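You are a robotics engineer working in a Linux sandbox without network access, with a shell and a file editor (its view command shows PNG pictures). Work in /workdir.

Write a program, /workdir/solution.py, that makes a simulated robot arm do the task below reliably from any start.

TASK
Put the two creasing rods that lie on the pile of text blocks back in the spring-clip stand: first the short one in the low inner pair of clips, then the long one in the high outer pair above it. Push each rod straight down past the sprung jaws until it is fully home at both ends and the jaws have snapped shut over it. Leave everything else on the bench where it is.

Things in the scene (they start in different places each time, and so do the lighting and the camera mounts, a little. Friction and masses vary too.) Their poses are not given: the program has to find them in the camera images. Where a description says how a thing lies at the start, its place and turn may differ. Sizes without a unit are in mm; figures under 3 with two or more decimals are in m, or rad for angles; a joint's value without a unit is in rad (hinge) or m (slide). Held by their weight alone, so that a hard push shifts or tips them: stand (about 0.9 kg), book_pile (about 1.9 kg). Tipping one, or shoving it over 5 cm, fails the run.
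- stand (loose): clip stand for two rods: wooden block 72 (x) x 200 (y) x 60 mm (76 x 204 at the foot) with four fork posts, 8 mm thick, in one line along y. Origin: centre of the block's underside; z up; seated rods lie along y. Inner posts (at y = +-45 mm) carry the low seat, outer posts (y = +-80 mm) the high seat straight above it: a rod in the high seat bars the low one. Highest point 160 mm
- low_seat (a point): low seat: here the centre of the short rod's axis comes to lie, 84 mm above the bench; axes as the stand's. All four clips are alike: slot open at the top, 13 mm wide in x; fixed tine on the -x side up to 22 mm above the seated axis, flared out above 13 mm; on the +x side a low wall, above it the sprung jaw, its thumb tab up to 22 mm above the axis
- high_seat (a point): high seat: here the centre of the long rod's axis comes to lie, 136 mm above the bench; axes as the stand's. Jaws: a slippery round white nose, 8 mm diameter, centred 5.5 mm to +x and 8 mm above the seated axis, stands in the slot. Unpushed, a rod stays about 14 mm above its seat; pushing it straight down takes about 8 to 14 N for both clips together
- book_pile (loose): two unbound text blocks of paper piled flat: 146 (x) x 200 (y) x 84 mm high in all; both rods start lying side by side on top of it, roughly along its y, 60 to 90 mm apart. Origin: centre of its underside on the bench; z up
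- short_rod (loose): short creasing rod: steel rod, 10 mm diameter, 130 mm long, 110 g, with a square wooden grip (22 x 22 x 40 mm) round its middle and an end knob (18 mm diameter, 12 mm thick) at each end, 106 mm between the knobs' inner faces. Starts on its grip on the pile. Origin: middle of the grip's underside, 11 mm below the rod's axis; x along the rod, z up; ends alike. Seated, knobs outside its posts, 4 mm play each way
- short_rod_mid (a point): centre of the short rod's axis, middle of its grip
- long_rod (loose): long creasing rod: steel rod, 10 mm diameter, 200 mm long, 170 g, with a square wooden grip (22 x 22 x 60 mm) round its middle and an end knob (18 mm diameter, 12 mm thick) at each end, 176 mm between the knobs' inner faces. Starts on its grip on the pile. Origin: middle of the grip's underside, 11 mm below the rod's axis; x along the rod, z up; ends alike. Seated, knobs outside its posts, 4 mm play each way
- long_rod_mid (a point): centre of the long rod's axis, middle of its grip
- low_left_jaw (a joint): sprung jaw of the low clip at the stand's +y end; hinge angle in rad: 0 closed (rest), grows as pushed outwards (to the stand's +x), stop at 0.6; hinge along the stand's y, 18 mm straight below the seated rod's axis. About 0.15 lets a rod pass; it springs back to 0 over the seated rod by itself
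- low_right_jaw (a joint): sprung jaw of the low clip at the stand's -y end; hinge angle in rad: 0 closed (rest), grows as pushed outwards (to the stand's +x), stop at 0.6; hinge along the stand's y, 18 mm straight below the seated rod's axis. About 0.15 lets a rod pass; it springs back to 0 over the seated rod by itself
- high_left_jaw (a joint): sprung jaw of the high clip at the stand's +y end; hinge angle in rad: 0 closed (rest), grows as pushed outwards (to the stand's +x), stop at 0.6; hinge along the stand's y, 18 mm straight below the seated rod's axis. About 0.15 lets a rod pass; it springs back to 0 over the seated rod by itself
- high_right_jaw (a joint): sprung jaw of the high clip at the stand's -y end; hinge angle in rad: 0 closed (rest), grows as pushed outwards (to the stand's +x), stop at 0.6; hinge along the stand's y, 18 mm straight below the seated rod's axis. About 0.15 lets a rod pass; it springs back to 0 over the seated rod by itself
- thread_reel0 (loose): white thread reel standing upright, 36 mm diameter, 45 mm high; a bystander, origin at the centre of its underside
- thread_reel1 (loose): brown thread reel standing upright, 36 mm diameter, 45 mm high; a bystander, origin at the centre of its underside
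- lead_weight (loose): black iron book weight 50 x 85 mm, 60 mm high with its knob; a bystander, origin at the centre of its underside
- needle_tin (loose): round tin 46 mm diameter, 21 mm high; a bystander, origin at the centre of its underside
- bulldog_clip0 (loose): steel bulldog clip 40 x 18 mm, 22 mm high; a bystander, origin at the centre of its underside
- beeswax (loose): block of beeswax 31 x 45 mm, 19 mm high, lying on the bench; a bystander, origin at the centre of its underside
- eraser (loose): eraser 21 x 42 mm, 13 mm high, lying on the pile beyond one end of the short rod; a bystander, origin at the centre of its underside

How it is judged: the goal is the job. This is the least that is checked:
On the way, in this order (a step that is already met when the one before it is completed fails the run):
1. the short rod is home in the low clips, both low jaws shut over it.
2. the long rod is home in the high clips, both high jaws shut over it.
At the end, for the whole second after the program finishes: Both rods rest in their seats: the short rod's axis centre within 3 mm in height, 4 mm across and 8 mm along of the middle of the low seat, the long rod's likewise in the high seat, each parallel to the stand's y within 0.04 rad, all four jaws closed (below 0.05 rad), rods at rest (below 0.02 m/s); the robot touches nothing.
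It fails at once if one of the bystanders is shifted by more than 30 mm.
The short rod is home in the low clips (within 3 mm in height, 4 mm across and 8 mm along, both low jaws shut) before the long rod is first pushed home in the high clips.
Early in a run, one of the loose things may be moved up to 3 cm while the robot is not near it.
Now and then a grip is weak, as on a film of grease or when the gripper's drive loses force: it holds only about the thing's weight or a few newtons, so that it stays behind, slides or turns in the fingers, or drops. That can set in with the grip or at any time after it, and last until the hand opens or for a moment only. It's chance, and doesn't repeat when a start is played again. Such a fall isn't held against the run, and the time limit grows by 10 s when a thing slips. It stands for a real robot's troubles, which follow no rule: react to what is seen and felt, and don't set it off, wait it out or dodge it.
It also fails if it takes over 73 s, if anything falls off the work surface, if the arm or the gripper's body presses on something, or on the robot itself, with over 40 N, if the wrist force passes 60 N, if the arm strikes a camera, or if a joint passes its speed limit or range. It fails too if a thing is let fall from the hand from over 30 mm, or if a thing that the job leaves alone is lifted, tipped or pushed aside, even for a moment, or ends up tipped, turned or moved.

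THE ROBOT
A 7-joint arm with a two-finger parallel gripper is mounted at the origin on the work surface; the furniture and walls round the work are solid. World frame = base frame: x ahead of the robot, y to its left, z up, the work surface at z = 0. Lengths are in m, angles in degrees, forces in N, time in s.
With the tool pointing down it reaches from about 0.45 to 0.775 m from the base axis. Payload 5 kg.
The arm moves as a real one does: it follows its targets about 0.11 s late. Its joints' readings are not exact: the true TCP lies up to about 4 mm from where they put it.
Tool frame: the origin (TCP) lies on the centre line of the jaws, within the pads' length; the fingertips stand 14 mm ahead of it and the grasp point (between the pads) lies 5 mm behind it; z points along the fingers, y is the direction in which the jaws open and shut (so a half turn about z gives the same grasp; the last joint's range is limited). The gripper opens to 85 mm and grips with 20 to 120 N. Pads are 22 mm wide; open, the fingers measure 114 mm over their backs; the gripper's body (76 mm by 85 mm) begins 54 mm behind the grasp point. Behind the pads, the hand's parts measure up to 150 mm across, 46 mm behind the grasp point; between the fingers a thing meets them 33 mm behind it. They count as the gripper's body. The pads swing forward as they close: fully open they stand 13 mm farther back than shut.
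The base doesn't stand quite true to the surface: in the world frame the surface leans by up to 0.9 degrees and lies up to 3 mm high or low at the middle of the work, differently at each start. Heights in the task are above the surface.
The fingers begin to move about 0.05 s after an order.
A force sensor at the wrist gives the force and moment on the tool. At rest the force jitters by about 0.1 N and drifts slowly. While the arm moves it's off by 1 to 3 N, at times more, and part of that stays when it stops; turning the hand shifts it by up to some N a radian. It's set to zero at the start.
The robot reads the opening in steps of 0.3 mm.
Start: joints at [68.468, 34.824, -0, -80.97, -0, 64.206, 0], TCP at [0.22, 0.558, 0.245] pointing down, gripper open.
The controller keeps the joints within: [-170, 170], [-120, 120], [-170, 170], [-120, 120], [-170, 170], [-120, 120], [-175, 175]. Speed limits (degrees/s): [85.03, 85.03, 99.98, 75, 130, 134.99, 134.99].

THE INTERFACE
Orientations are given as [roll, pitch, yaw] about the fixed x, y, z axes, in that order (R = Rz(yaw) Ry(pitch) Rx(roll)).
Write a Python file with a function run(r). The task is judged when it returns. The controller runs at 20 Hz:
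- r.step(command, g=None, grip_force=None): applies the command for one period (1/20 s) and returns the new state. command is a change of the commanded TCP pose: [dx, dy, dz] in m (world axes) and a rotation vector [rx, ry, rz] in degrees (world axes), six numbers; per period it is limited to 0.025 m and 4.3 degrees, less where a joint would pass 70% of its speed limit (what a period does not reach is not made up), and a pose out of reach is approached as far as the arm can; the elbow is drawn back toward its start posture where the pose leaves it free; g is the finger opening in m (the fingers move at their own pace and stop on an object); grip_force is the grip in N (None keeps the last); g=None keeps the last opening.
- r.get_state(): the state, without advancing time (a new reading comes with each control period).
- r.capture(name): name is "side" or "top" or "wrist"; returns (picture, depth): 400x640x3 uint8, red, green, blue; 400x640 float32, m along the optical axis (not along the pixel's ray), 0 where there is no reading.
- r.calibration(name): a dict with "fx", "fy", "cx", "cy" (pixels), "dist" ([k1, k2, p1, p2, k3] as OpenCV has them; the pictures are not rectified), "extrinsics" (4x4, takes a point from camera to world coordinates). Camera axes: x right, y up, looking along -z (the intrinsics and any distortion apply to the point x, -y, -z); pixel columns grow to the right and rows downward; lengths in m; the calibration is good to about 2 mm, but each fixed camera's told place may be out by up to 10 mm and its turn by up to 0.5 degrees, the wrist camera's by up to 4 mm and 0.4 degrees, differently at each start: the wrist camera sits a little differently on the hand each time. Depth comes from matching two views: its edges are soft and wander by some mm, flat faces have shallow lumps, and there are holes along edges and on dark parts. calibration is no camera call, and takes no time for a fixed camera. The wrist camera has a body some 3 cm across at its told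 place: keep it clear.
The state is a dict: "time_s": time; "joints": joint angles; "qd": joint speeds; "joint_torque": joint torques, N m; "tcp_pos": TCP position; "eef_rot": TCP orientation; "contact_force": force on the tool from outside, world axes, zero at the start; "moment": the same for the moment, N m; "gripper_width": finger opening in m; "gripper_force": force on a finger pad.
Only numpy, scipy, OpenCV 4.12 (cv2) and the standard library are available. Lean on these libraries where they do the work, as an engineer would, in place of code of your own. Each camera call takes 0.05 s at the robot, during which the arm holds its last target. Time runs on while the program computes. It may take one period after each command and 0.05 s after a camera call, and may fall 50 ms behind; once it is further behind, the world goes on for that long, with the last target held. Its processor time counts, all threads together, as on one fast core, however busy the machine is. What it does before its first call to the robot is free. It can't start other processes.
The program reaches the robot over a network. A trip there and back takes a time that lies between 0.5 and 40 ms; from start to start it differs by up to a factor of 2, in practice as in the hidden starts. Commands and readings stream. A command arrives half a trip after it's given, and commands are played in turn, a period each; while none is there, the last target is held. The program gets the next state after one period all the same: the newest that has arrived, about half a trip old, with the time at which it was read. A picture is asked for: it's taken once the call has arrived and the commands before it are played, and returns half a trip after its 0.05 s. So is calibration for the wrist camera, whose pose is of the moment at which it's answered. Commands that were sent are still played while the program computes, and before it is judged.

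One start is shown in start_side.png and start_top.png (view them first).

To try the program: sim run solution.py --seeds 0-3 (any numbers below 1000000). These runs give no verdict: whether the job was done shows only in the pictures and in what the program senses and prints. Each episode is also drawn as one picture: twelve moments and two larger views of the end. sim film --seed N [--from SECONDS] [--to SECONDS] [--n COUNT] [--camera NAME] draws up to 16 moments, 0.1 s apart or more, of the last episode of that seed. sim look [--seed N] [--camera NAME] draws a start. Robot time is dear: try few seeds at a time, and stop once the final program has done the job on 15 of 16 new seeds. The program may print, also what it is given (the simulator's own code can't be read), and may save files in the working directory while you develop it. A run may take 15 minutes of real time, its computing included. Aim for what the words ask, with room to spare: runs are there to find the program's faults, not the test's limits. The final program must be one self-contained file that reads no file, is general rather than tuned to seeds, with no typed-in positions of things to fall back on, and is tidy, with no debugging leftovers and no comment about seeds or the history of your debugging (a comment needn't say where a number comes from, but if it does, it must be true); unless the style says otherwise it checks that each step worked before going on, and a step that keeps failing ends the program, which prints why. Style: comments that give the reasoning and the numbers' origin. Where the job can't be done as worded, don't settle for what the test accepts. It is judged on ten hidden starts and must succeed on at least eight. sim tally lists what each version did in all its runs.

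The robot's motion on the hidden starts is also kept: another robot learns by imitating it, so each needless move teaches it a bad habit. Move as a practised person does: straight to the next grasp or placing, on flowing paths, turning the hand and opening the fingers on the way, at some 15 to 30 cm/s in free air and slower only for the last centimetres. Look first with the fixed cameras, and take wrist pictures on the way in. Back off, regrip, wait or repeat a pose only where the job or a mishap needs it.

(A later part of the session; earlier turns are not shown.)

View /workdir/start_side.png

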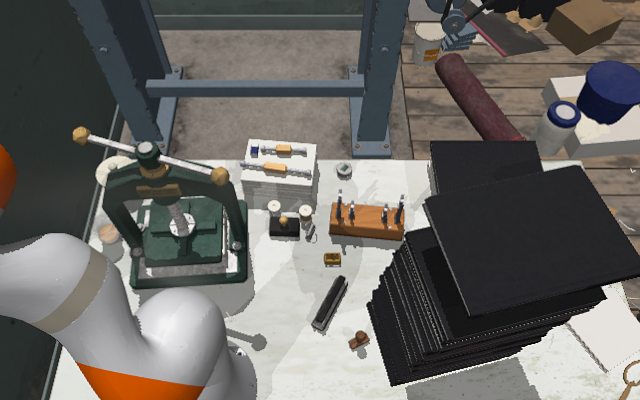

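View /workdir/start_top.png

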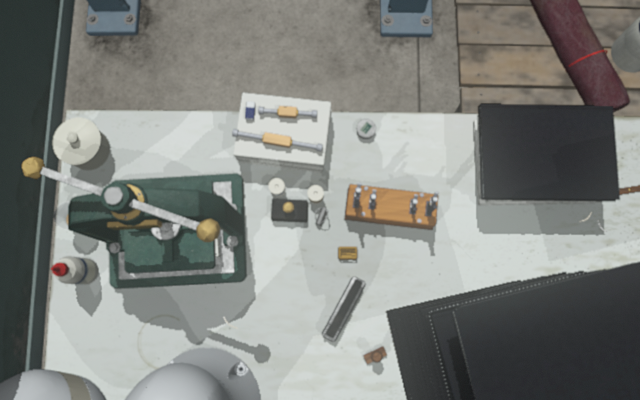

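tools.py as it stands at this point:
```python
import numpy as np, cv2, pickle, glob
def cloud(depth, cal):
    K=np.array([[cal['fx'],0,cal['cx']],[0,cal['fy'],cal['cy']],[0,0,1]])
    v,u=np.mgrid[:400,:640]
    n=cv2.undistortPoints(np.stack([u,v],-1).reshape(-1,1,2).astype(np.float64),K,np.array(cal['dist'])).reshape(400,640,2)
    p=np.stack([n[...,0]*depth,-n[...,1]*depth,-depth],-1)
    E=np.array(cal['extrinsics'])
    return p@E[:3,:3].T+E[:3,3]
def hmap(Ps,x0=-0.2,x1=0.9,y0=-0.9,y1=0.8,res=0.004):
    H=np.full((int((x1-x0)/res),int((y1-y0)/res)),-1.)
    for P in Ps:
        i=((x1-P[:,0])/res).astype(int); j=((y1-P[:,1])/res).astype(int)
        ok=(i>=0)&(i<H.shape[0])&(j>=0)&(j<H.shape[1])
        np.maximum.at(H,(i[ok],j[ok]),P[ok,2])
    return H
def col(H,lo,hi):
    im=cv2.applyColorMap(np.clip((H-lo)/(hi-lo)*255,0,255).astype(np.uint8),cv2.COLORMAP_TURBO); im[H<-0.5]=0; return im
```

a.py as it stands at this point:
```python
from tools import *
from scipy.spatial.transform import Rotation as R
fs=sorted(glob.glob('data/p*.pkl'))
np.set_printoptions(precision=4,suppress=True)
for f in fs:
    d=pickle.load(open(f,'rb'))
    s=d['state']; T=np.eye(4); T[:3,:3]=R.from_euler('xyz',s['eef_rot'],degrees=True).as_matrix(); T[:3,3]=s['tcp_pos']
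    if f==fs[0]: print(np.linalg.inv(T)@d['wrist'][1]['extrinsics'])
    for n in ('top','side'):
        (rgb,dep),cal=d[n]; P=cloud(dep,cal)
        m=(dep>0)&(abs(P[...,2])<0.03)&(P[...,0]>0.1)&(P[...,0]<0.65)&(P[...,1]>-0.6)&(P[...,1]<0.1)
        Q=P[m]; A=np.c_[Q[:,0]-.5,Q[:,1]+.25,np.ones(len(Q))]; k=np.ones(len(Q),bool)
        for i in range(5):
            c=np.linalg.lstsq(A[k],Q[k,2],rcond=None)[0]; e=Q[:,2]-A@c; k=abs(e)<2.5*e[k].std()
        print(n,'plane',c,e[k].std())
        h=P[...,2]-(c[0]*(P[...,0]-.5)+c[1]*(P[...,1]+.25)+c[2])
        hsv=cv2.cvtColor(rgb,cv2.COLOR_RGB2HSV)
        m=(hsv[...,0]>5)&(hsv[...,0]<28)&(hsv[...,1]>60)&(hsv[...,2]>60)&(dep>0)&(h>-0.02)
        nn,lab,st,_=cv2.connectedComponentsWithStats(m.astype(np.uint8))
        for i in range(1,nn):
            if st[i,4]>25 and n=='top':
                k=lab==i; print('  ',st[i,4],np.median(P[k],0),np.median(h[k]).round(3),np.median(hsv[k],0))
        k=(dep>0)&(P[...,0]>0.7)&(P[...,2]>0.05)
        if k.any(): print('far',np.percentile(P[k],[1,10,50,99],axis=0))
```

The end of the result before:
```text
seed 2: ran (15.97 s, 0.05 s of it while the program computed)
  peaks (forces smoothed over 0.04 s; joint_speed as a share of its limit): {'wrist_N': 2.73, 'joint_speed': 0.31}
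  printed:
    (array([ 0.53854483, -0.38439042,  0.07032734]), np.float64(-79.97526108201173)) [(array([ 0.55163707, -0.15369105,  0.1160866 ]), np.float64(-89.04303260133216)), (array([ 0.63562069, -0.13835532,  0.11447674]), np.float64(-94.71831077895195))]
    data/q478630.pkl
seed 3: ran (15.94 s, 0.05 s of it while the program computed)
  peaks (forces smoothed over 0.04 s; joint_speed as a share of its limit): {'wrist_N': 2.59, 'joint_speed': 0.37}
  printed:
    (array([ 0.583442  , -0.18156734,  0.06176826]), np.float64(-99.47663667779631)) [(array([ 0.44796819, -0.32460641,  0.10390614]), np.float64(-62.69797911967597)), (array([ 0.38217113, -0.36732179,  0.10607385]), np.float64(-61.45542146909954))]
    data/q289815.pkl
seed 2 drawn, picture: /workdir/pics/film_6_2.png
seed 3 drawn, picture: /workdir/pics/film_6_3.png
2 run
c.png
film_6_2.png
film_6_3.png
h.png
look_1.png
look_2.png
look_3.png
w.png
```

```bash
cd /workdir; cat > a.py <<'E'
from tools import *
np.set_printoptions(precision=4,suppress=True,linewidth=150)
for j,f in enumerate(['data/q478630.pkl','data/q289815.pkl']):
    d=pickle.load(open(f,'rb')); ims=[]
    for p in d['pics']:
        print(p['tag'],p['s0']['time_s'],p['s1']['time_s'],p['s2']['time_s'],p['s1']['tcp_pos'],p['s1']['contact_force'],p['s1']['gripper_width'])
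        if 'moving' in p['tag']: continue
        ims.append(p['im'][0][...,::-1])
    cv2.imwrite(f'pics/w{j}.png',np.vstack([np.hstack(ims[:3]),np.hstack(ims[3:])]))
    if j==0:
        for c,s in d['log'][100:165]: print(round(s['time_s'],3),c,(s['tcp_pos']-c[:3])*1000,s['eef_rot'],s['contact_force'].round(1))
        ims=[]
        for p in d['pics']:
            if 'moving' in p['tag']: continue
            Z=cloud(p['im'][1],p['cal'])[...,2]; Z[p['im'][1]==0]=-1; ims.append(col(Z,0,.17))
        cv2.imwrite(f'pics/d{j}.png',np.vstack([np.hstack(ims[:3]),np.hstack(ims[3:])]))
E
python3 a.py
```

View /workdir/pics/w0.png

View /workdir/pics/w1.png

View /workdir/pics/d0.png

View /workdir/pics/film_6_3.png

```text
rod26 6.0 6.0583 6.0583 [ 0.5516 -0.1537  0.26  ] [-1.1749  0.1484  0.1974] 0.045919999999999996
rod20 7.2583 7.3167 7.3167 [ 0.5516 -0.1537  0.2   ] [-1.3906  0.2515  0.0252] 0.045919999999999996
rod15 8.5167 8.575 8.575 [ 0.5516 -0.1537  0.15  ] [-1.1524  0.3253 -0.0322] 0.045919999999999996
rodmoving 9.075 9.1333 9.1333 [ 0.5517 -0.1537  0.1982] [-0.9907 -0.4972  2.5944] 0.045919999999999996
moving 10.6333 10.6833 10.6917 [ 0.5456 -0.2606  0.26  ] [-0.9297 -2.2596 -0.5163] 0.045919999999999996
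st26 12.0917 12.1417 12.15 [ 0.5385 -0.3844  0.26  ] [-1.0378  0.2199  0.0734] 0.045919999999999996
st20 13.35 13.4 13.4083 [ 0.5385 -0.3844  0.2   ] [-1.1277  0.1238  0.1398] 0.022098999999999997
st14 14.6083 14.6583 14.6667 [ 0.5385 -0.3844  0.14  ] [-1.0853  0.3304  0.0575] 0.022098999999999997
5.15 [  0.5629  -0.1401   0.2623 -86.0524] [5.1633 6.6101 1.1041] [179.9968   0.0005 -84.6332] [-1.8 -0.6 -0.3]
5.2 [  0.5606  -0.1429   0.2618 -86.6649] [4.7312 5.9192 0.9805] [179.9955  -0.0027 -85.3741] [-1.1 -0.1 -0.9]
5.25 [  0.5586  -0.1454   0.2614 -87.2107] [4.3114 5.346  0.8916] [-179.9999    0.0004  -86.0448] [-0.9  0.3  0.1]
5.3 [  0.5568  -0.1476   0.261  -87.6883] [3.8405 4.7027 0.7871] [179.9993  -0.0011 -86.6478] [-1.5  0.2 -0.7]
5.35 [  0.5552  -0.1494   0.2607 -88.0963] [3.3441 4.0644 0.6941] [179.9976   0.0011 -87.1946] [-1.3  0.1 -0.4]
5.4 [  0.554   -0.151    0.2605 -88.4334] [2.8763 3.3986 0.6114] [-179.9962   -0.001   -87.6716] [-1.7  0.7 -0.1]
5.45 [  0.553   -0.1521   0.2603 -88.698 ] [2.3453 2.758  0.4932] [179.9987  -0.0039 -88.0713] [-1.6 -0.2 -0.1]
5.5 [  0.5522  -0.153    0.2601 -88.8887] [1.8392 2.1634 0.4006] [-179.997     0.001   -88.4033] [-2.1 -0.  -0.1]
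5.55 [  0.5518  -0.1535   0.26   -89.0042] [1.2617 1.4681 0.2653] [179.9991  -0.0022 -88.6653] [-1.7  0.1 -0.1]
5.6 [  0.5516  -0.1537   0.26   -89.043 ] [0.6937 0.8306 0.1329] [179.9982   0.0009 -88.8535] [-1.5  0.4  0.1]
5.65 [  0.5516  -0.1537   0.26   -89.043 ] [0.2504 0.2751 0.0669] [179.9999  -0.0034 -88.9671] [-1.4  0.2 -0.2]
5.7 [  0.5516  -0.1537   0.26   -89.043 ] [0.0581 0.1167 0.0143] [179.9972   0.0043 -89.013 ] [-1.2  0.2  0.1]
5.75 [  0.5516  -0.1537   0.26   -89.043 ] [-0.0061  0.0603 -0.0141] [179.9968   0.0027 -89.0303] [-1.1  0.1  0.1]
5.8 [  0.5516  -0.1537   0.26   -89.043 ] [0.0166 0.0177 0.0291] [-179.9935    0.0015  -89.0388] [-1.1  0.2  0.1]
5.85 [  0.5516  -0.1537   0.26   -89.043 ] [-0.0363  0.0177 -0.0324] [179.9957   0.0006 -89.0348] [-1.2  0.2  0.1]
5.9 [  0.5516  -0.1537   0.26   -89.043 ] [-0.0262  0.0121 -0.0043] [179.9988   0.0005 -89.0402] [-1.2  0.3  0.1]
5.95 [  0.5516  -0.1537   0.26   -89.043 ] [-0.0363  0.0054  0.0341] [-179.9987    0.0015  -89.0424] [-1.2  0.3  0.1]
6.0 [  0.5516  -0.1537   0.26   -89.043 ] [-0.0253  0.0147 -0.0053] [179.9988   0.0022 -89.0414] [-1.1  0.3 -0. ]
6.108 [  0.5516  -0.1537   0.2593 -89.043 ] [-0.0259 -0.0107  0.6581] [-179.9987    0.0023  -89.0433] [-1.2  0.3  0.3]
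6.158 [  0.5516  -0.1537   0.2574 -89.043 ] [-0.0065 -0.0228  2.2888] [-179.995    -0.0007  -89.0462] [-1.1  0.4  0.8]
6.208 [  0.5516  -0.1537   0.2545 -89.043 ] [ 0.0538 -0.0044  4.2566] [-179.9865   -0.0031  -89.0394] [-1.2  0.4  0.9]
6.258 [  0.5516  -0.1537   0.2506 -89.043 ] [ 0.0583 -0.0343  6.1399] [-179.9814   -0.0052  -89.0407] [-1.1 -0.4  1.1]
6.308 [  0.5516  -0.1537   0.2461 -89.043 ] [ 0.0736 -0.0166  7.7468] [-179.9802   -0.0051  -89.0387] [-1.2  0.6  0.6]
6.358 [  0.5516  -0.1537   0.241  -89.043 ] [ 0.033  -0.0567  9.0293] [-179.9861   -0.0075  -89.0409] [-1.6  0.9  0.6]
6.408 [  0.5516  -0.1537   0.2356 -89.043 ] [ 0.0148 -0.0522  9.9377] [-179.9897   -0.0046  -89.0433] [-1.4  0.   0.3]
6.458 [  0.5516  -0.1537   0.23   -89.043 ] [ 0.0458 -0.0395 10.5419] [-179.9876   -0.0056  -89.0443] [-0.9  0.6  0.7]
6.508 [  0.5516  -0.1537   0.2244 -89.043 ] [ 0.0318  0.002  10.8027] [-179.9924    0.0004  -89.0424] [-1.1  0.1  0.4]
6.558 [  0.5516  -0.1537   0.219  -89.043 ] [ 0.0178 -0.0202 10.7298] [-179.9966   -0.0018  -89.0414] [-0.3  0.  -0.4]
6.608 [  0.5516  -0.1537   0.2139 -89.043 ] [-0.0237 -0.0106 10.2497] [179.9956   0.     -89.0431] [-1.2 -0.4 -0.9]
6.658 [  0.5516  -0.1537   0.2094 -89.043 ] [-0.0236 -0.0324  9.4843] [179.9932   0.     -89.0457] [-1.7 -0.3 -0.8]
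6.708 [  0.5516  -0.1537   0.2055 -89.043 ] [-0.0036 -0.0191  8.4057] [179.9974  -0.0028 -89.0411] [-0.3  0.5 -1.1]
6.758 [  0.5516  -0.1537   0.2026 -89.043 ] [-0.0552  0.0274  6.9064] [179.9896   0.0041 -89.0417] [-0.4  0.4 -0.6]
6.808 [  0.5516  -0.1537   0.2007 -89.043 ] [-0.0499 -0.0232  5.1646] [179.993    0.0011 -89.0425] [-0.2  0.6 -0.3]
6.858 [  0.5516  -0.1537   0.2    -89.043 ] [-0.1025  0.0389  2.9714] [179.9828   0.0045 -89.0377] [-0.8  0.3 -0.7]
6.908 [  0.5516  -0.1537   0.2    -89.043 ] [-0.1048  0.0547  1.2218] [179.9825   0.008  -89.0406] [-1.4  0.4 -0.4]
6.958 [  0.5516  -0.1537   0.2    -89.043 ] [-0.1237  0.0454  0.3558] [179.9789   0.0075 -89.0403] [-1.1  0.4 -0.4]
7.008 [  0.5516  -0.1537   0.2    -89.043 ] [-0.0452  0.0352  0.0966] [179.9904  -0.0001 -89.0376] [-1.1  0.3 -0.1]
7.058 [  0.5516  -0.1537   0.2    -89.043 ] [-0.0411  0.0271  0.004 ] [179.9938   0.0025 -89.0377] [-1.1  0.3  0.1]
7.108 [  0.5516  -0.1537   0.2    -89.043 ] [0.0015 0.0217 0.0116] [-179.9992   -0.0008  -89.0388] [-1.2  0.3  0.1]
7.158 [  0.5516  -0.1537   0.2    -89.043 ] [-0.029  -0.0142 -0.0098] [179.999    0.0001 -89.0404] [-1.3  0.2  0. ]
7.208 [  0.5516  -0.1537   0.2    -89.043 ] [-0.0257  0.0292 -0.0179] [179.9989   0.0021 -89.0377] [-1.2  0.2  0.1]
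7.258 [  0.5516  -0.1537   0.2    -89.043 ] [-0.0202  0.0358 -0.0189] [179.9985   0.0016 -89.0396] [-1.2  0.2  0.1]
7.367 [  0.5516  -0.1537   0.1994 -89.043 ] [-0.0246 -0.0257  0.5618] [-179.9992   -0.0029  -89.0395] [-1.3  0.3  0.3]
7.417 [  0.5516  -0.1537   0.1979 -89.043 ] [0.0036 0.0034 1.9055] [-179.9939   -0.0001  -89.0398] [-1.1  0.2  0.6]
7.467 [  0.5516  -0.1537   0.1954 -89.043 ] [0.0352 0.0417 3.5333] [-179.9909    0.0027  -89.0417] [-1.1  0.2  0.9]
7.517 [  0.5516  -0.1537   0.1922 -89.043 ] [0.052  0.0013 5.1229] [-179.9864   -0.0047  -89.0383] [-0.9  0.5  0.7]
7.567 [  0.5516  -0.1537   0.1884 -89.043 ] [ 0.0605 -0.0696  6.4586] [-179.9832   -0.0074  -89.0453] [-1.   0.2  1.1]
7.617 [  0.5516  -0.1537   0.1842 -89.043 ] [ 0.0218 -0.0388  7.5009] [-179.9911   -0.0045  -89.0414] [-1.  -0.1  1.1]
7.667 [  0.5516  -0.1537   0.1797 -89.043 ] [ 0.0181 -0.0286  8.2742] [-179.9948   -0.006   -89.0375] [-0.8  0.3  0.5]
7.717 [  0.5516  -0.1537   0.175  -89.043 ] [ 0.0527 -0.0555  8.7776] [-179.9886   -0.0042  -89.047 ] [-1.3  0.1 -0.2]
7.767 [  0.5516  -0.1537   0.1703 -89.043 ] [-0.0072 -0.002   8.9672] [-179.9988   -0.0001  -89.0437] [-1.9  0.5 -0.1]
7.817 [  0.5516  -0.1537   0.1658 -89.043 ] [ 0.0446 -0.0014  8.9496] [-179.9945   -0.0032  -89.0407] [-1.8  0.2  0.4]
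7.867 [  0.5516  -0.1537   0.1616 -89.043 ] [0.0118 0.0227 8.5796] [-179.9978    0.0005  -89.0387] [-2.   0.1 -0.1]
7.917 [  0.5516  -0.1537   0.1578 -89.043 ] [0.0206 0.015  7.9581] [-179.9976   -0.0009  -89.0404] [-1.5 -0.1 -0.1]
7.967 [  0.5516  -0.1537   0.1546 -89.043 ] [-0.0238  0.0156  6.9775] [179.9944   0.0009 -89.0406] [-1.4 -0.1 -0.1]
8.017 [  0.5516  -0.1537   0.1521 -89.043 ] [-0.0701 -0.021   5.7498] [179.9915  -0.0001 -89.0436] [-1.2  0.3 -0. ]
8.067 [  0.5516  -0.1537   0.1506 -89.043 ] [-0.0766  0.0222  4.305 ] [179.99     0.0028 -89.0437] [-1.5  0.6 -0.1]
8.117 [  0.5516  -0.1537   0.15   -89.043 ] [-0.0892  0.0491  2.4795] [179.9846   0.003  -89.0376] [-0.9  0.3 -0.2]
8.167 [  0.5516  -0.1537   0.15   -89.043 ] [-0.0656  0.0271  1.0107] [179.9888   0.005  -89.041 ] [-1.1 -0.  -0.6]
8.217 [  0.5516  -0.1537   0.15   -89.043 ] [-0.1158  0.0382  0.3165] [179.9831   0.0056 -89.0433] [-1.3  0.2 -0.4]
8.267 [  0.5516  -0.1537   0.15   -89.043 ] [-0.0824  0.0437  0.0577] [179.9891   0.0034 -89.0377] [-1.3  0.4 -0.1]
8.317 [  0.5516  -0.1537   0.15   -89.043 ] [-0.0642  0.051   0.0149] [179.9932   0.0044 -89.0393] [-1.2  0.3  0. ]
8.367 [  0.5516  -0.1537   0.15   -89.043 ] [-0.0585  0.0255 -0.0069] [179.9937   0.0024 -89.039 ] [-1.3  0.3  0.1]
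8.417 [  0.5516  -0.1537   0.15   -89.043 ] [-0.026   0.0194 -0.0351] [179.9974   0.0034 -89.0404] [-1.2  0.3 -0. ]
8.467 [  0.5516  -0.1537   0.15   -89.043 ] [-0.0177 -0.0205 -0.0002] [-179.9999   -0.0013  -89.0416] [-1.1  0.3  0. ]
rod26 6.0 6.0583 6.0583 [ 0.4479 -0.3246  0.26  ] [-0.2495 -0.9518 -0.0163] 0.045919999999999996
rod20 7.2583 7.3083 7.3083 [ 0.448  -0.3246  0.2   ] [-0.4073 -1.0828 -0.1701] 0.045919999999999996
rod15 8.5083 8.5667 8.5667 [ 0.4479 -0.3246  0.15  ] [-0.3565 -1.0142 -0.2146] 0.045919999999999996
rodmoving 9.0667 9.1167 9.125 [ 0.448  -0.3247  0.1971] [ 0.5193 -1.083   2.3544] 0.045919999999999996
moving 10.625 10.675 10.675 [ 0.5108 -0.2584  0.26  ] [ 0.7151  0.834  -0.9593] 0.045919999999999996
st26 12.075 12.1333 12.1333 [ 0.5834 -0.1816  0.26  ] [-0.6748 -0.9065 -0.1691] 0.045919999999999996
st20 13.3333 13.3833 13.3833 [ 0.5834 -0.1816  0.2   ] [-0.6466 -0.8899 -0.08  ] 0.022098999999999997
st14 14.5833 14.6417 14.6417 [ 0.5834 -0.1816  0.14  ] [-0.6578 -0.971  -0.1216] 0.022098999999999997
```

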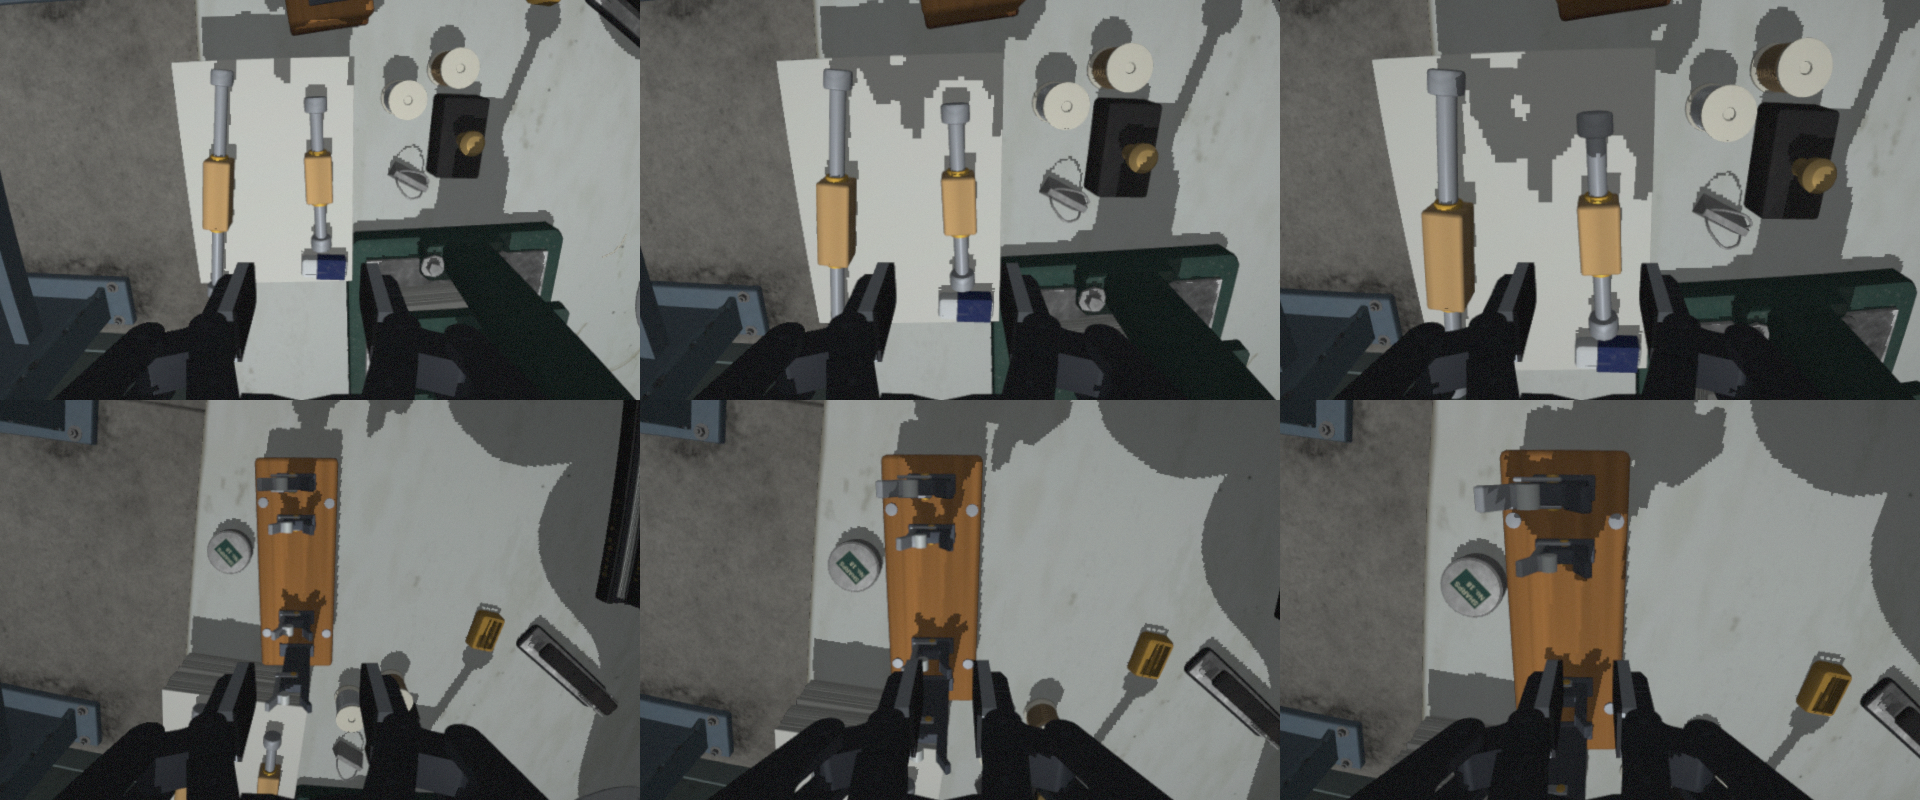

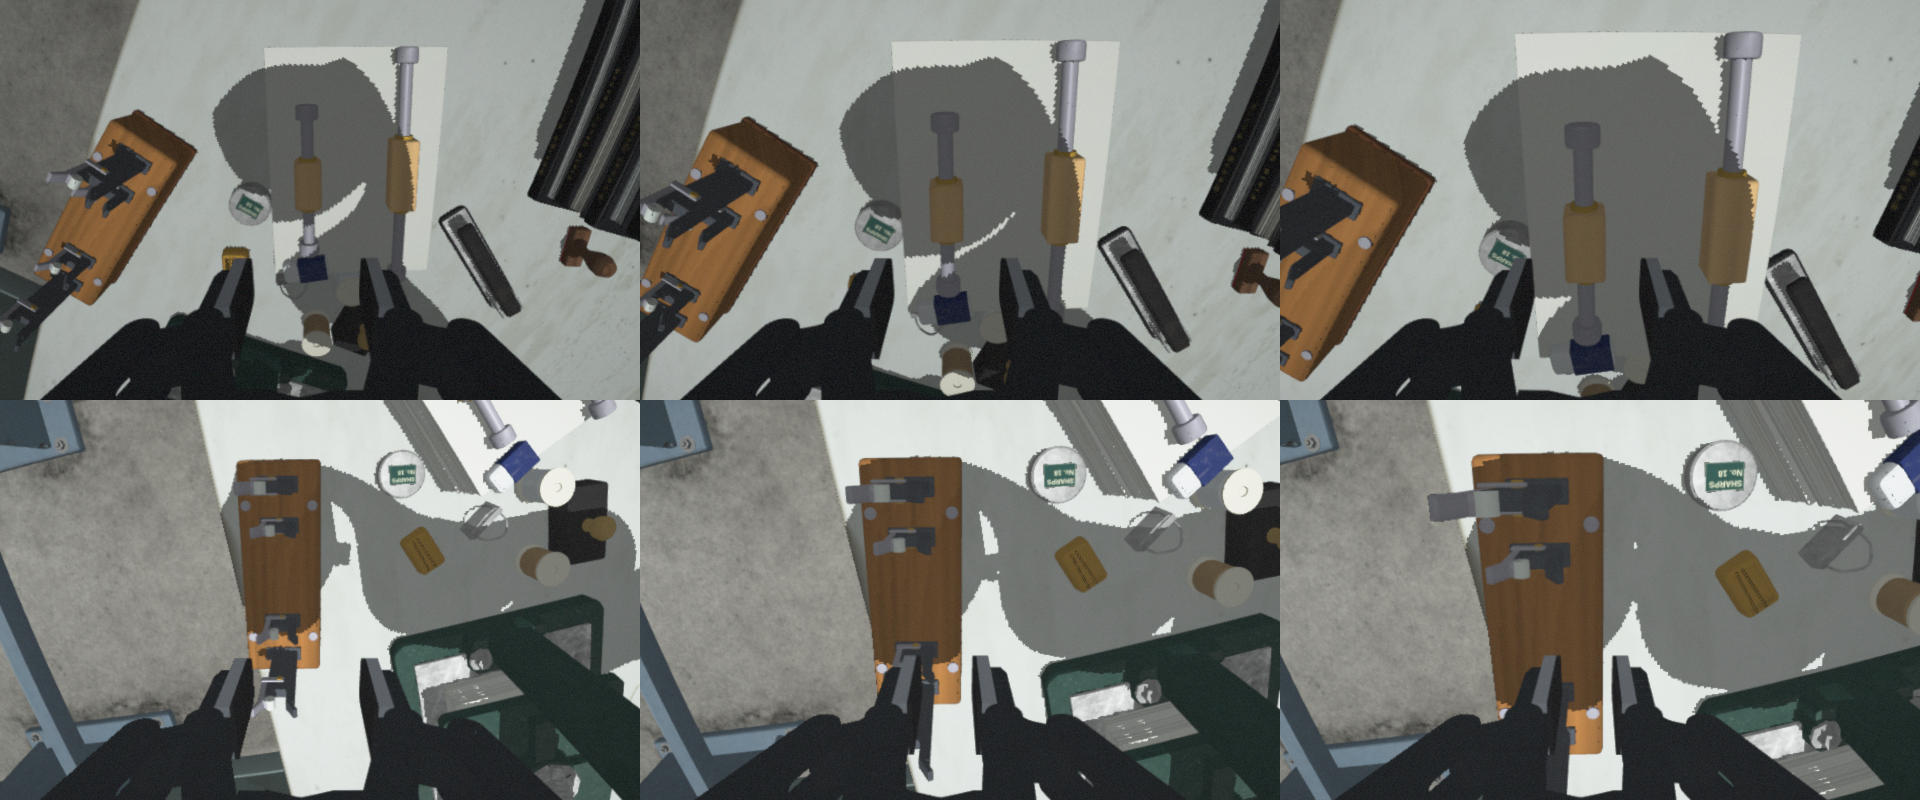

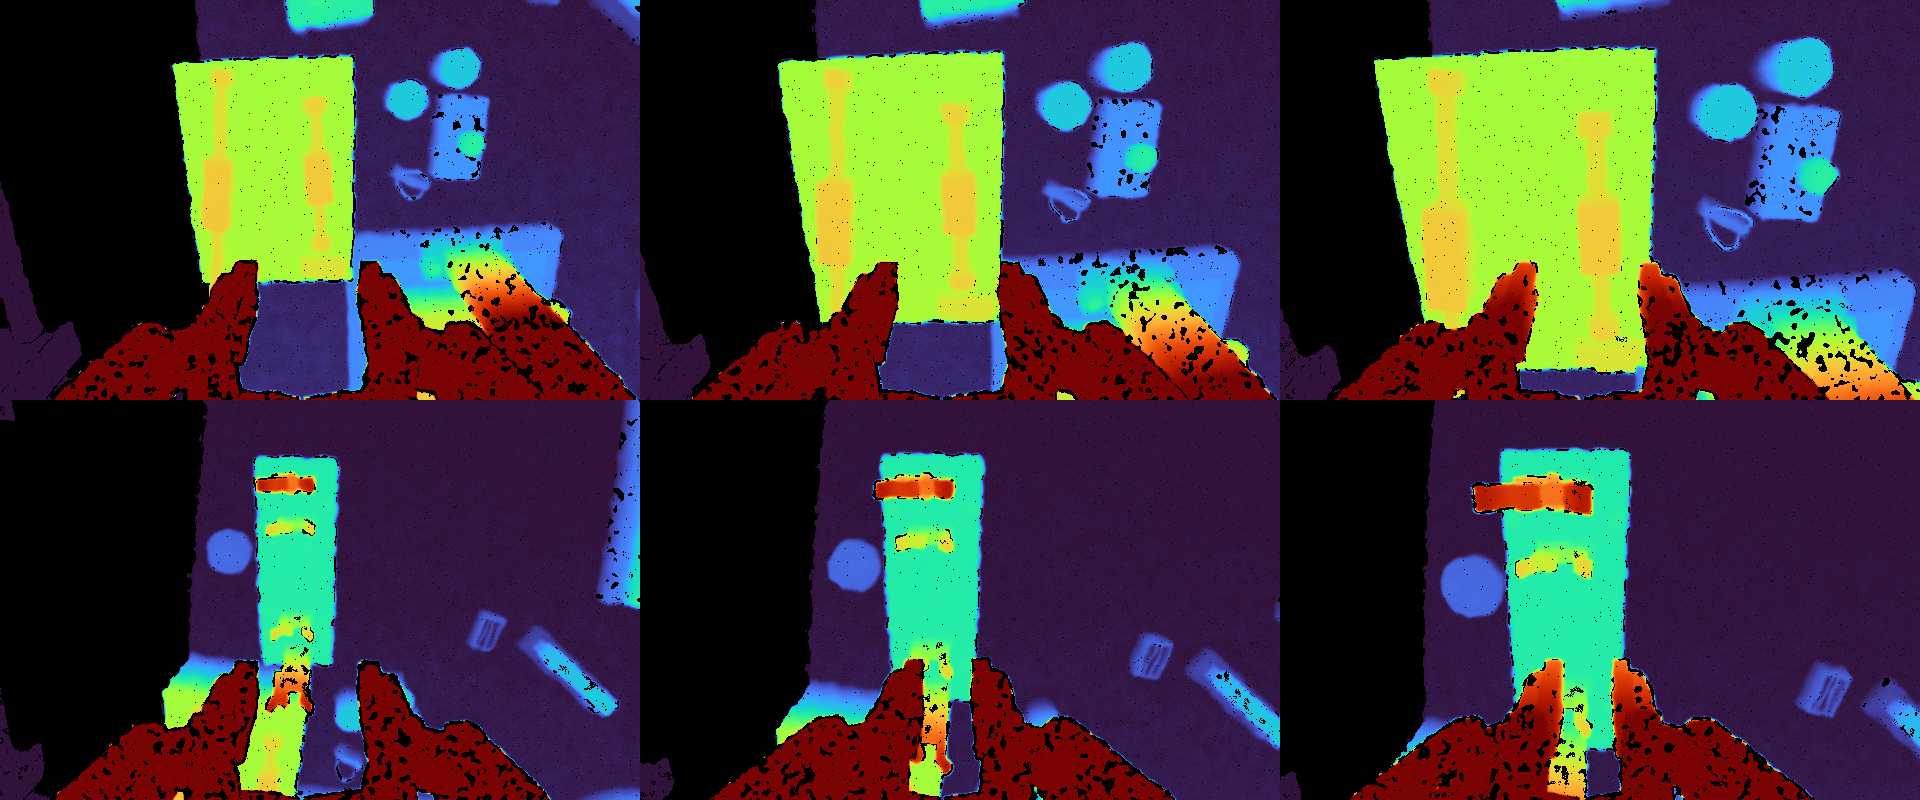

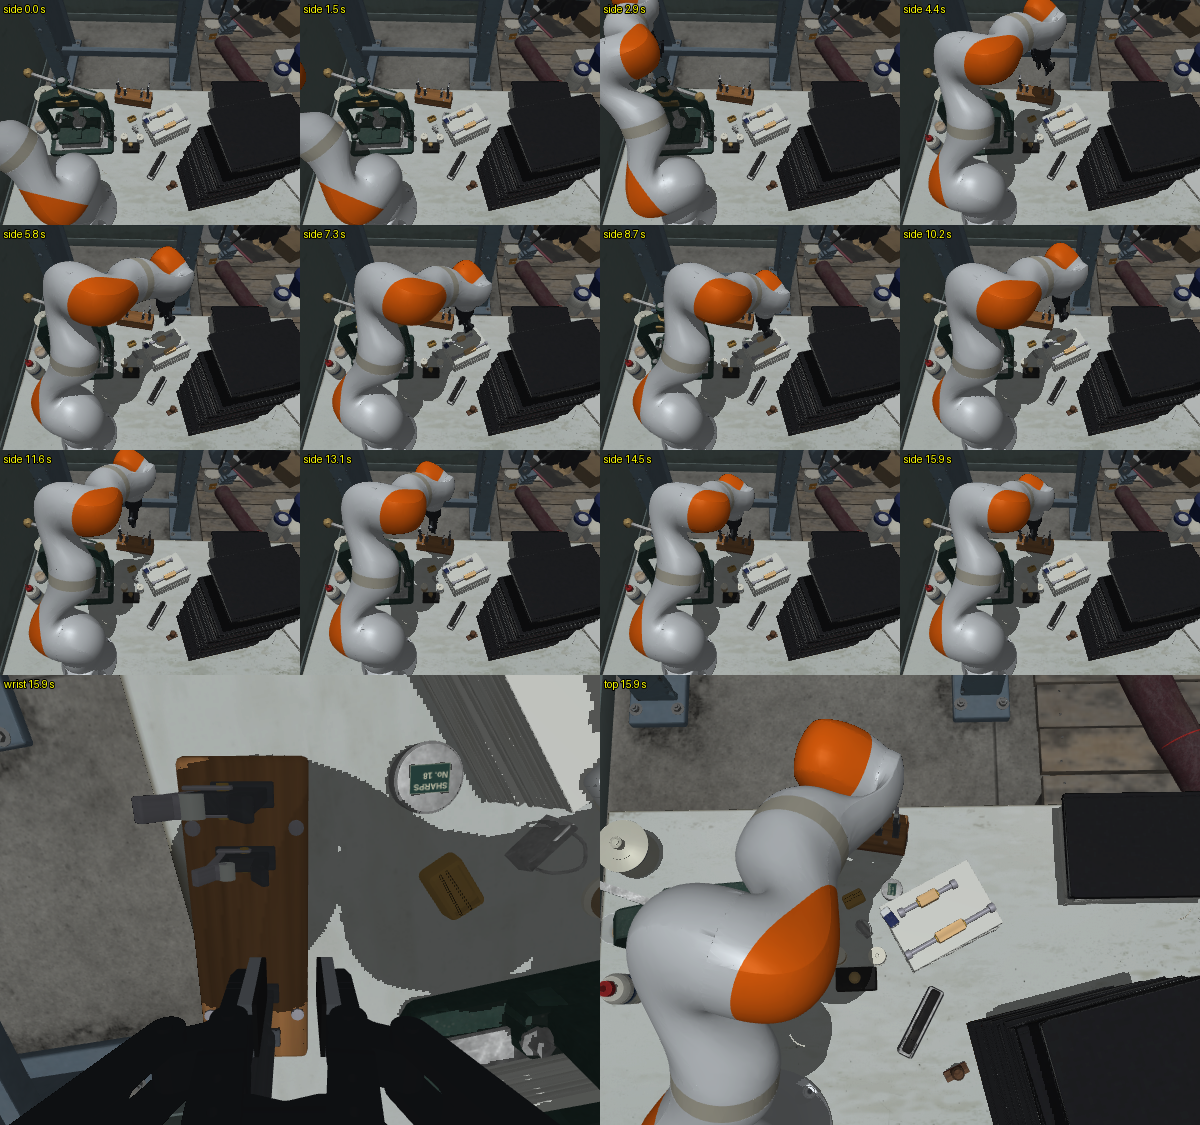

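```bash
cd /workdir; cat > a.py <<'E'
from tools import *
from scipy.optimize import least_squares
from scipy.spatial.transform import Rotation as R
import time
np.set_printoptions(precision=2,suppress=True,linewidth=150)
def T_of(s):
    T=np.eye(4); T[:3,:3]=R.from_euler('xyz',s['eef_rot'],degrees=True).as_matrix(); T[:3,3]=s['tcp_pos']; return T
def sdf(q,L=.13,G=.04):
    a=abs(q[:,0]); r=np.hypot(q[:,1],q[:,2])
    def box(*d):
        d=np.array(d); return np.linalg.norm(np.maximum(d,0),axis=0)+np.minimum(d.max(0),0)
    return np.minimum.reduce([box(a-L/2,r-.005),box(abs(a-L/2+.006)-.006,r-.009),box(a-G/2,abs(q[:,1])-.011,abs(q[:,2])-.011)])
def plane(Q):
    c0=Q.mean(0);A=np.c_[Q[:,:2]-c0[:2],np.ones(len(Q))]; k=np.ones(len(Q),bool)
    for i in range(5):
        c=np.linalg.lstsq(A[k],Q[k,2],rcond=None)[0]; e=Q[:,2]-A@c; k=abs(e)<2.5*e[k].std()
    return np.degrees(c[:2]),round(c[2]*1000,2),round(e[k].std()*1000,2)
for j,f in enumerate(['data/q478630.pkl','data/q289815.pkl']):
    d=pickle.load(open(f,'rb'))
    p=d['pics'][0]; M=np.linalg.inv(T_of(p['s1']))@p['cal']['extrinsics']
    for p in d['pics']:
        rgb,dep=p['im']; cal=dict(p['cal']); cal['extrinsics']=T_of(p['s1'])@M; P=cloud(dep,cal); ok=dep>0
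        v=(p['s1']['tcp_pos']-p['s0']['tcp_pos'])/(p['s1']['time_s']-p['s0']['time_s'])
        print(p['tag'],'v',v*1000,'cal-s1',(p['cal']['extrinsics']-cal['extrinsics'])[:3,3]*1000,'bench',plane(P[ok&(abs(P[...,2])<.012)]))
        f3=rgb.astype(float); wood=(f3[...,0]-f3[...,2])>.35*f3[...,0]
        if 'rod' in p['tag']:
            print('   pile',plane(P[ok&(abs(P[...,2]-.084)<.008)]))
            c,y=d['rods'][0]; Q=P[ok&wood&(np.linalg.norm(P-c,axis=-1)<.04)]; c=Q.mean(0)-[0,0,.009]
            print('   griptop',plane(Q), Q.mean(0)*1000)
            x=np.r_[c,0,0,np.radians(y)]; A=P[ok][::3]
            for th in (.006,.003):
                loc=lambda x,A:(A-x[:3])@R.from_euler('xyz',x[3:]).as_matrix()
                q=loc(x,A); k=(sdf(q)<th)&(q[:,2]>-.002); B=A[k]
                t=time.time(); s=least_squares(lambda x:sdf(loc(x,B))*1000,x,loss='soft_l1',f_scale=.5,x_scale=[.001]*3+[.02]*3); x=s.x
            print('   rod',x[:3]*1000,np.degrees(x[3:]),len(B),s.fun.std(),time.time()-t)
        else:
            k=ok&wood&(abs(P[...,2]-.06)<.008)&(np.linalg.norm(P-d['stand'][0],axis=-1)<.14); Q=P[k]; print('   block',plane(Q),cv2.minAreaRect((Q[:,:2]*1000).astype(np.float32)))
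        Tt=dict(cal); Tt['extrinsics']=M; F=cloud(dep,Tt); k=ok&(rgb.max(-1)<90)&(F[...,2]<.02)&(abs(F[...,0])<.02)&(F[...,2]>-.02)&(abs(F[...,1])<.05)
        if p['tag'] in('rod26','st26','st20'):
            for sg in (1,-1):
                Q=F[k&(sg*F[...,1]>0)]; print('   finger',len(Q),np.percentile(Q,[2,50,98],axis=0).T.ravel()*1000)
    ims=[cv2.resize(p['im'][0][...,::-1][30:380,160:460],None,fx=2,fy=2,interpolation=0) for p in d['pics'] if p['tag'] in('rodmoving','moving','st14')]
    cv2.imwrite(f'pics/w{j}.png',(255*(np.hstack(ims)/255)**.6).astype(np.uint8))
E
python3 a.py
```

View /workdir/pics/w0.png

```text
rod26 v [-0.17  0.07 -0.11] cal-s1 [-0.  0.  0.] bench (array([0.12, 0.5 ]), np.float64(2.72), np.float64(0.81))
   pile (array([0.13, 0.48]), np.float64(86.79), np.float64(0.74))
   griptop (array([0.24, 1.03]), np.float64(108.35), np.float64(0.84)) [ 545.53 -156.42  107.58]
   rod [ 545.63 -154.36   97.51] [  0.14   0.37 -86.39] 971 0.7759610711732033 0.013055562973022461
   finger 1401 [-13.48   4.49   8.33  22.84  26.29  39.76 -19.68  -8.84  12.65]
   finger 1606 [-14.47   4.11   8.37 -40.47 -25.49 -22.42 -19.5   -7.57  13.57]
rod20 v [ 0.32 -0.47  0.59] cal-s1 [-0.02  0.01 -0.03] bench (array([0.12, 0.49]), np.float64(2.52), np.float64(0.74))
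   pile (array([0.14, 0.48]), np.float64(86.67), np.float64(0.68))
   griptop (array([-0.15,  0.89]), np.float64(108.42), np.float64(0.72)) [ 545.81 -157.03  107.66]
   rod [ 545.81 -154.44   97.58] [  0.57   0.58 -86.51] 1507 0.748688374518546 0.009988784790039062
rod15 v [-0.5   0.04 -0.43] cal-s1 [ 0.01  0.04 -0.  ] bench (array([0.1 , 0.47]), np.float64(2.32), np.float64(0.7))
   pile (array([0.09, 0.47]), np.float64(86.51), np.float64(0.63))
   griptop (array([-0.14,  1.3 ]), np.float64(108.22), np.float64(0.77)) [ 545.86 -157.69  107.41]
   rod [ 545.81 -154.07   97.48] [ -0.03   0.52 -86.51] 2245 0.7008819320784869 0.01776432991027832
rodmoving v [  1.3   -1.4  152.69] cal-s1 [0.01 0.05 0.01] bench (array([0.07, 0.31]), np.float64(10.81), np.float64(0.62))
   pile (array([ 0.22, -0.42]), np.float64(85.12), np.float64(4.6))
   griptop (array([0.54, 0.86]), np.float64(117.27), np.float64(0.72)) [ 545.8  -156.99  116.49]
   rod [ 545.94 -154.55  106.38] [  0.42   0.5  -86.65] 1614 0.7386718802253813 0.009326696395874023
moving v [  -9.68 -167.91    0.35] cal-s1 [-0.05 -1.19 -0.04] bench (array([0.07, 0.45]), np.float64(1.82), np.float64(0.81))
   block (array([0.02, 0.51]), np.float64(61.06), np.float64(0.8)) ((545.5439453125, -346.28863525390625), (71.5531005859375, 118.03087615966797), 9.277271270751953)
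st26 v [0.61 0.25 0.79] cal-s1 [-0.02  0.   -0.05] bench (array([0.02, 0.41]), np.float64(0.74), np.float64(0.8))
   block (array([0.02, 0.36]), np.float64(60.65), np.float64(0.77)) ((551.6206665039062, -376.84033203125), (71.922607421875, 200.58238220214844), 9.169903755187988)
   finger 1384 [-13.92   4.5    8.21  22.64  26.37  37.9  -19.4   -8.9   12.04]
   finger 1494 [-14.88   4.01   8.35 -40.13 -25.61 -22.5  -19.48  -7.27  12.93]
st20 v [-0.25 -0.39  0.14] cal-s1 [-0.    0.02 -0.03] bench (array([0.01, 0.41]), np.float64(0.55), np.float64(0.72))
   block (array([0.03, 0.37]), np.float64(60.48), np.float64(0.72)) ((552.2467041015625, -376.2586669921875), (71.66690063476562, 201.31846618652344), 8.961329460144043)
   finger 1266 [-13.6    5.93   8.51  11.02  15.97  32.97 -19.37  -7.53  13.93]
   finger 1377 [-14.6    5.39   8.6  -27.77 -14.99 -10.68 -19.71  -7.65  12.85]
st14 v [-0.29  0.07  0.17] cal-s1 [0.01 0.   0.03] bench (array([0.01, 0.41]), np.float64(0.37), np.float64(0.67))
   block (array([-0.08,  0.4 ]), np.float64(60.32), np.float64(0.66)) ((551.855224609375, -375.41827392578125), (72.71685791015625, 203.4683837890625), 9.035890579223633)
rod26 v [-0.64 -0.41  0.47] cal-s1 [0. 0. 0.] bench (array([1.04, 0.35]), np.float64(-0.31), np.float64(0.81))
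   pile (array([0.88, 0.18]), np.float64(84.62), np.float64(0.78))
   griptop (array([1.35, 1.87]), np.float64(106.77), np.float64(0.91)) [ 448.7  -320.64  105.69]
   rod [ 447.89 -318.3    95.93] [  2.07  -0.23 -62.01] 910 0.8506210777303479 0.008900880813598633
   finger 1455 [-12.6    7.78  11.55  22.53  25.95  41.07 -19.54  -8.96  13.01]
   finger 1474 [-13.81   7.49  11.97 -41.49 -25.45 -22.81 -19.65  -8.49  13.11]
rod20 v [ 0.41  0.58 -0.24] cal-s1 [-0.02 -0.02  0.02] bench (array([1.02, 0.34]), np.float64(0.07), np.float64(0.74))
   pile (array([1.  , 0.29]), np.float64(84.76), np.float64(0.68))
   griptop (array([1.32, 0.48]), np.float64(106.81), np.float64(0.8)) [ 448.79 -321.36  105.88]
   rod [ 447.95 -318.45   95.89] [ -0.03  -0.4  -61.93] 1407 0.7723844966571621 0.012336492538452148
rod15 v [-0.64 -0.27 -0.36] cal-s1 [0.02 0.01 0.06] bench (array([1.  , 0.33]), np.float64(0.38), np.float64(0.69))
   pile (array([1.01, 0.32]), np.float64(84.69), np.float64(0.63))
   griptop (array([1.69, 0.97]), np.float64(106.71), np.float64(0.69)) [ 448.92 -322.16  105.71]
   rod [ 447.62 -318.54   95.89] [  2.14  -0.23 -62.08] 2121 0.6869736373692783 0.009923696517944336
rodmoving v [  1.3   -1.25 156.94] cal-s1 [-0.01 -0.02  1.14] bench (array([0.98, 0.31]), np.float64(7.15), np.float64(0.7))
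   pile (array([-0.46, -0.4 ]), np.float64(90.81), np.float64(0.78))
   griptop (array([0.47, 0.12]), np.float64(114.59), np.float64(0.75)) [ 448.9  -321.6   113.71]
   rod [ 447.77 -318.48  103.68] [  0.65  -0.33 -61.86] 1537 0.7235524370180781 0.019196271896362305
moving v [ 98.7  103.64   0.8 ] cal-s1 [-0.01 -0.   -0.  ] bench (array([1.09, 0.27]), np.float64(-0.15), np.float64(0.81))
   block (array([1.19, 0.33]), np.float64(64.55), np.float64(0.8)) ((619.0532836914062, -173.64683532714844), (207.17373657226562, 74.80839538574219), 79.2946548461914)
st26 v [ 0.16 -1.03  0.16] cal-s1 [-0.01  0.02  0.01] bench (array([1.17, 0.2 ]), np.float64(1.7), np.float64(0.82))
   block (array([1.23, 0.14]), np.float64(64.4), np.float64(0.77)) ((613.3713989257812, -178.02154541015625), (203.1881561279297, 72.45796203613281), 80.89934539794922)
   finger 951 [-14.36   6.99  11.32  22.19  24.44  41.46 -19.53  -8.94  11.55]
   finger 1055 [-13.49   6.99  11.47 -40.19 -24.03 -22.6  -19.62  -9.55  13.22]
st20 v [0.21 1.13 0.58] cal-s1 [-0.   -0.01  0.02] bench (array([1.15, 0.19]), np.float64(2.15), np.float64(0.75))
   block (array([1.18, 0.09]), np.float64(64.23), np.float64(0.7)) ((613.4727172851562, -177.45407104492188), (203.66758728027344, 72.75287628173828), 80.7870101928711)
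   finger 834 [-13.45   6.97  11.84  10.45  19.41  39.55 -19.32  -8.2   14.58]
   finger 1031 [-16.11   6.92  11.08 -38.31 -18.18 -10.54 -19.48  -8.32  12.26]
st14 v [-0.33 -0.26 -0.3 ] cal-s1 [0.   0.01 0.03] bench (array([1.15, 0.18]), np.float64(2.11), np.float64(0.69))
   block (array([1.22, 0.15]), np.float64(64.12), np.float64(0.65)) ((613.6005859375, -176.45413208007812), (206.99130249023438, 73.64472961425781), 80.71802520751953)
```

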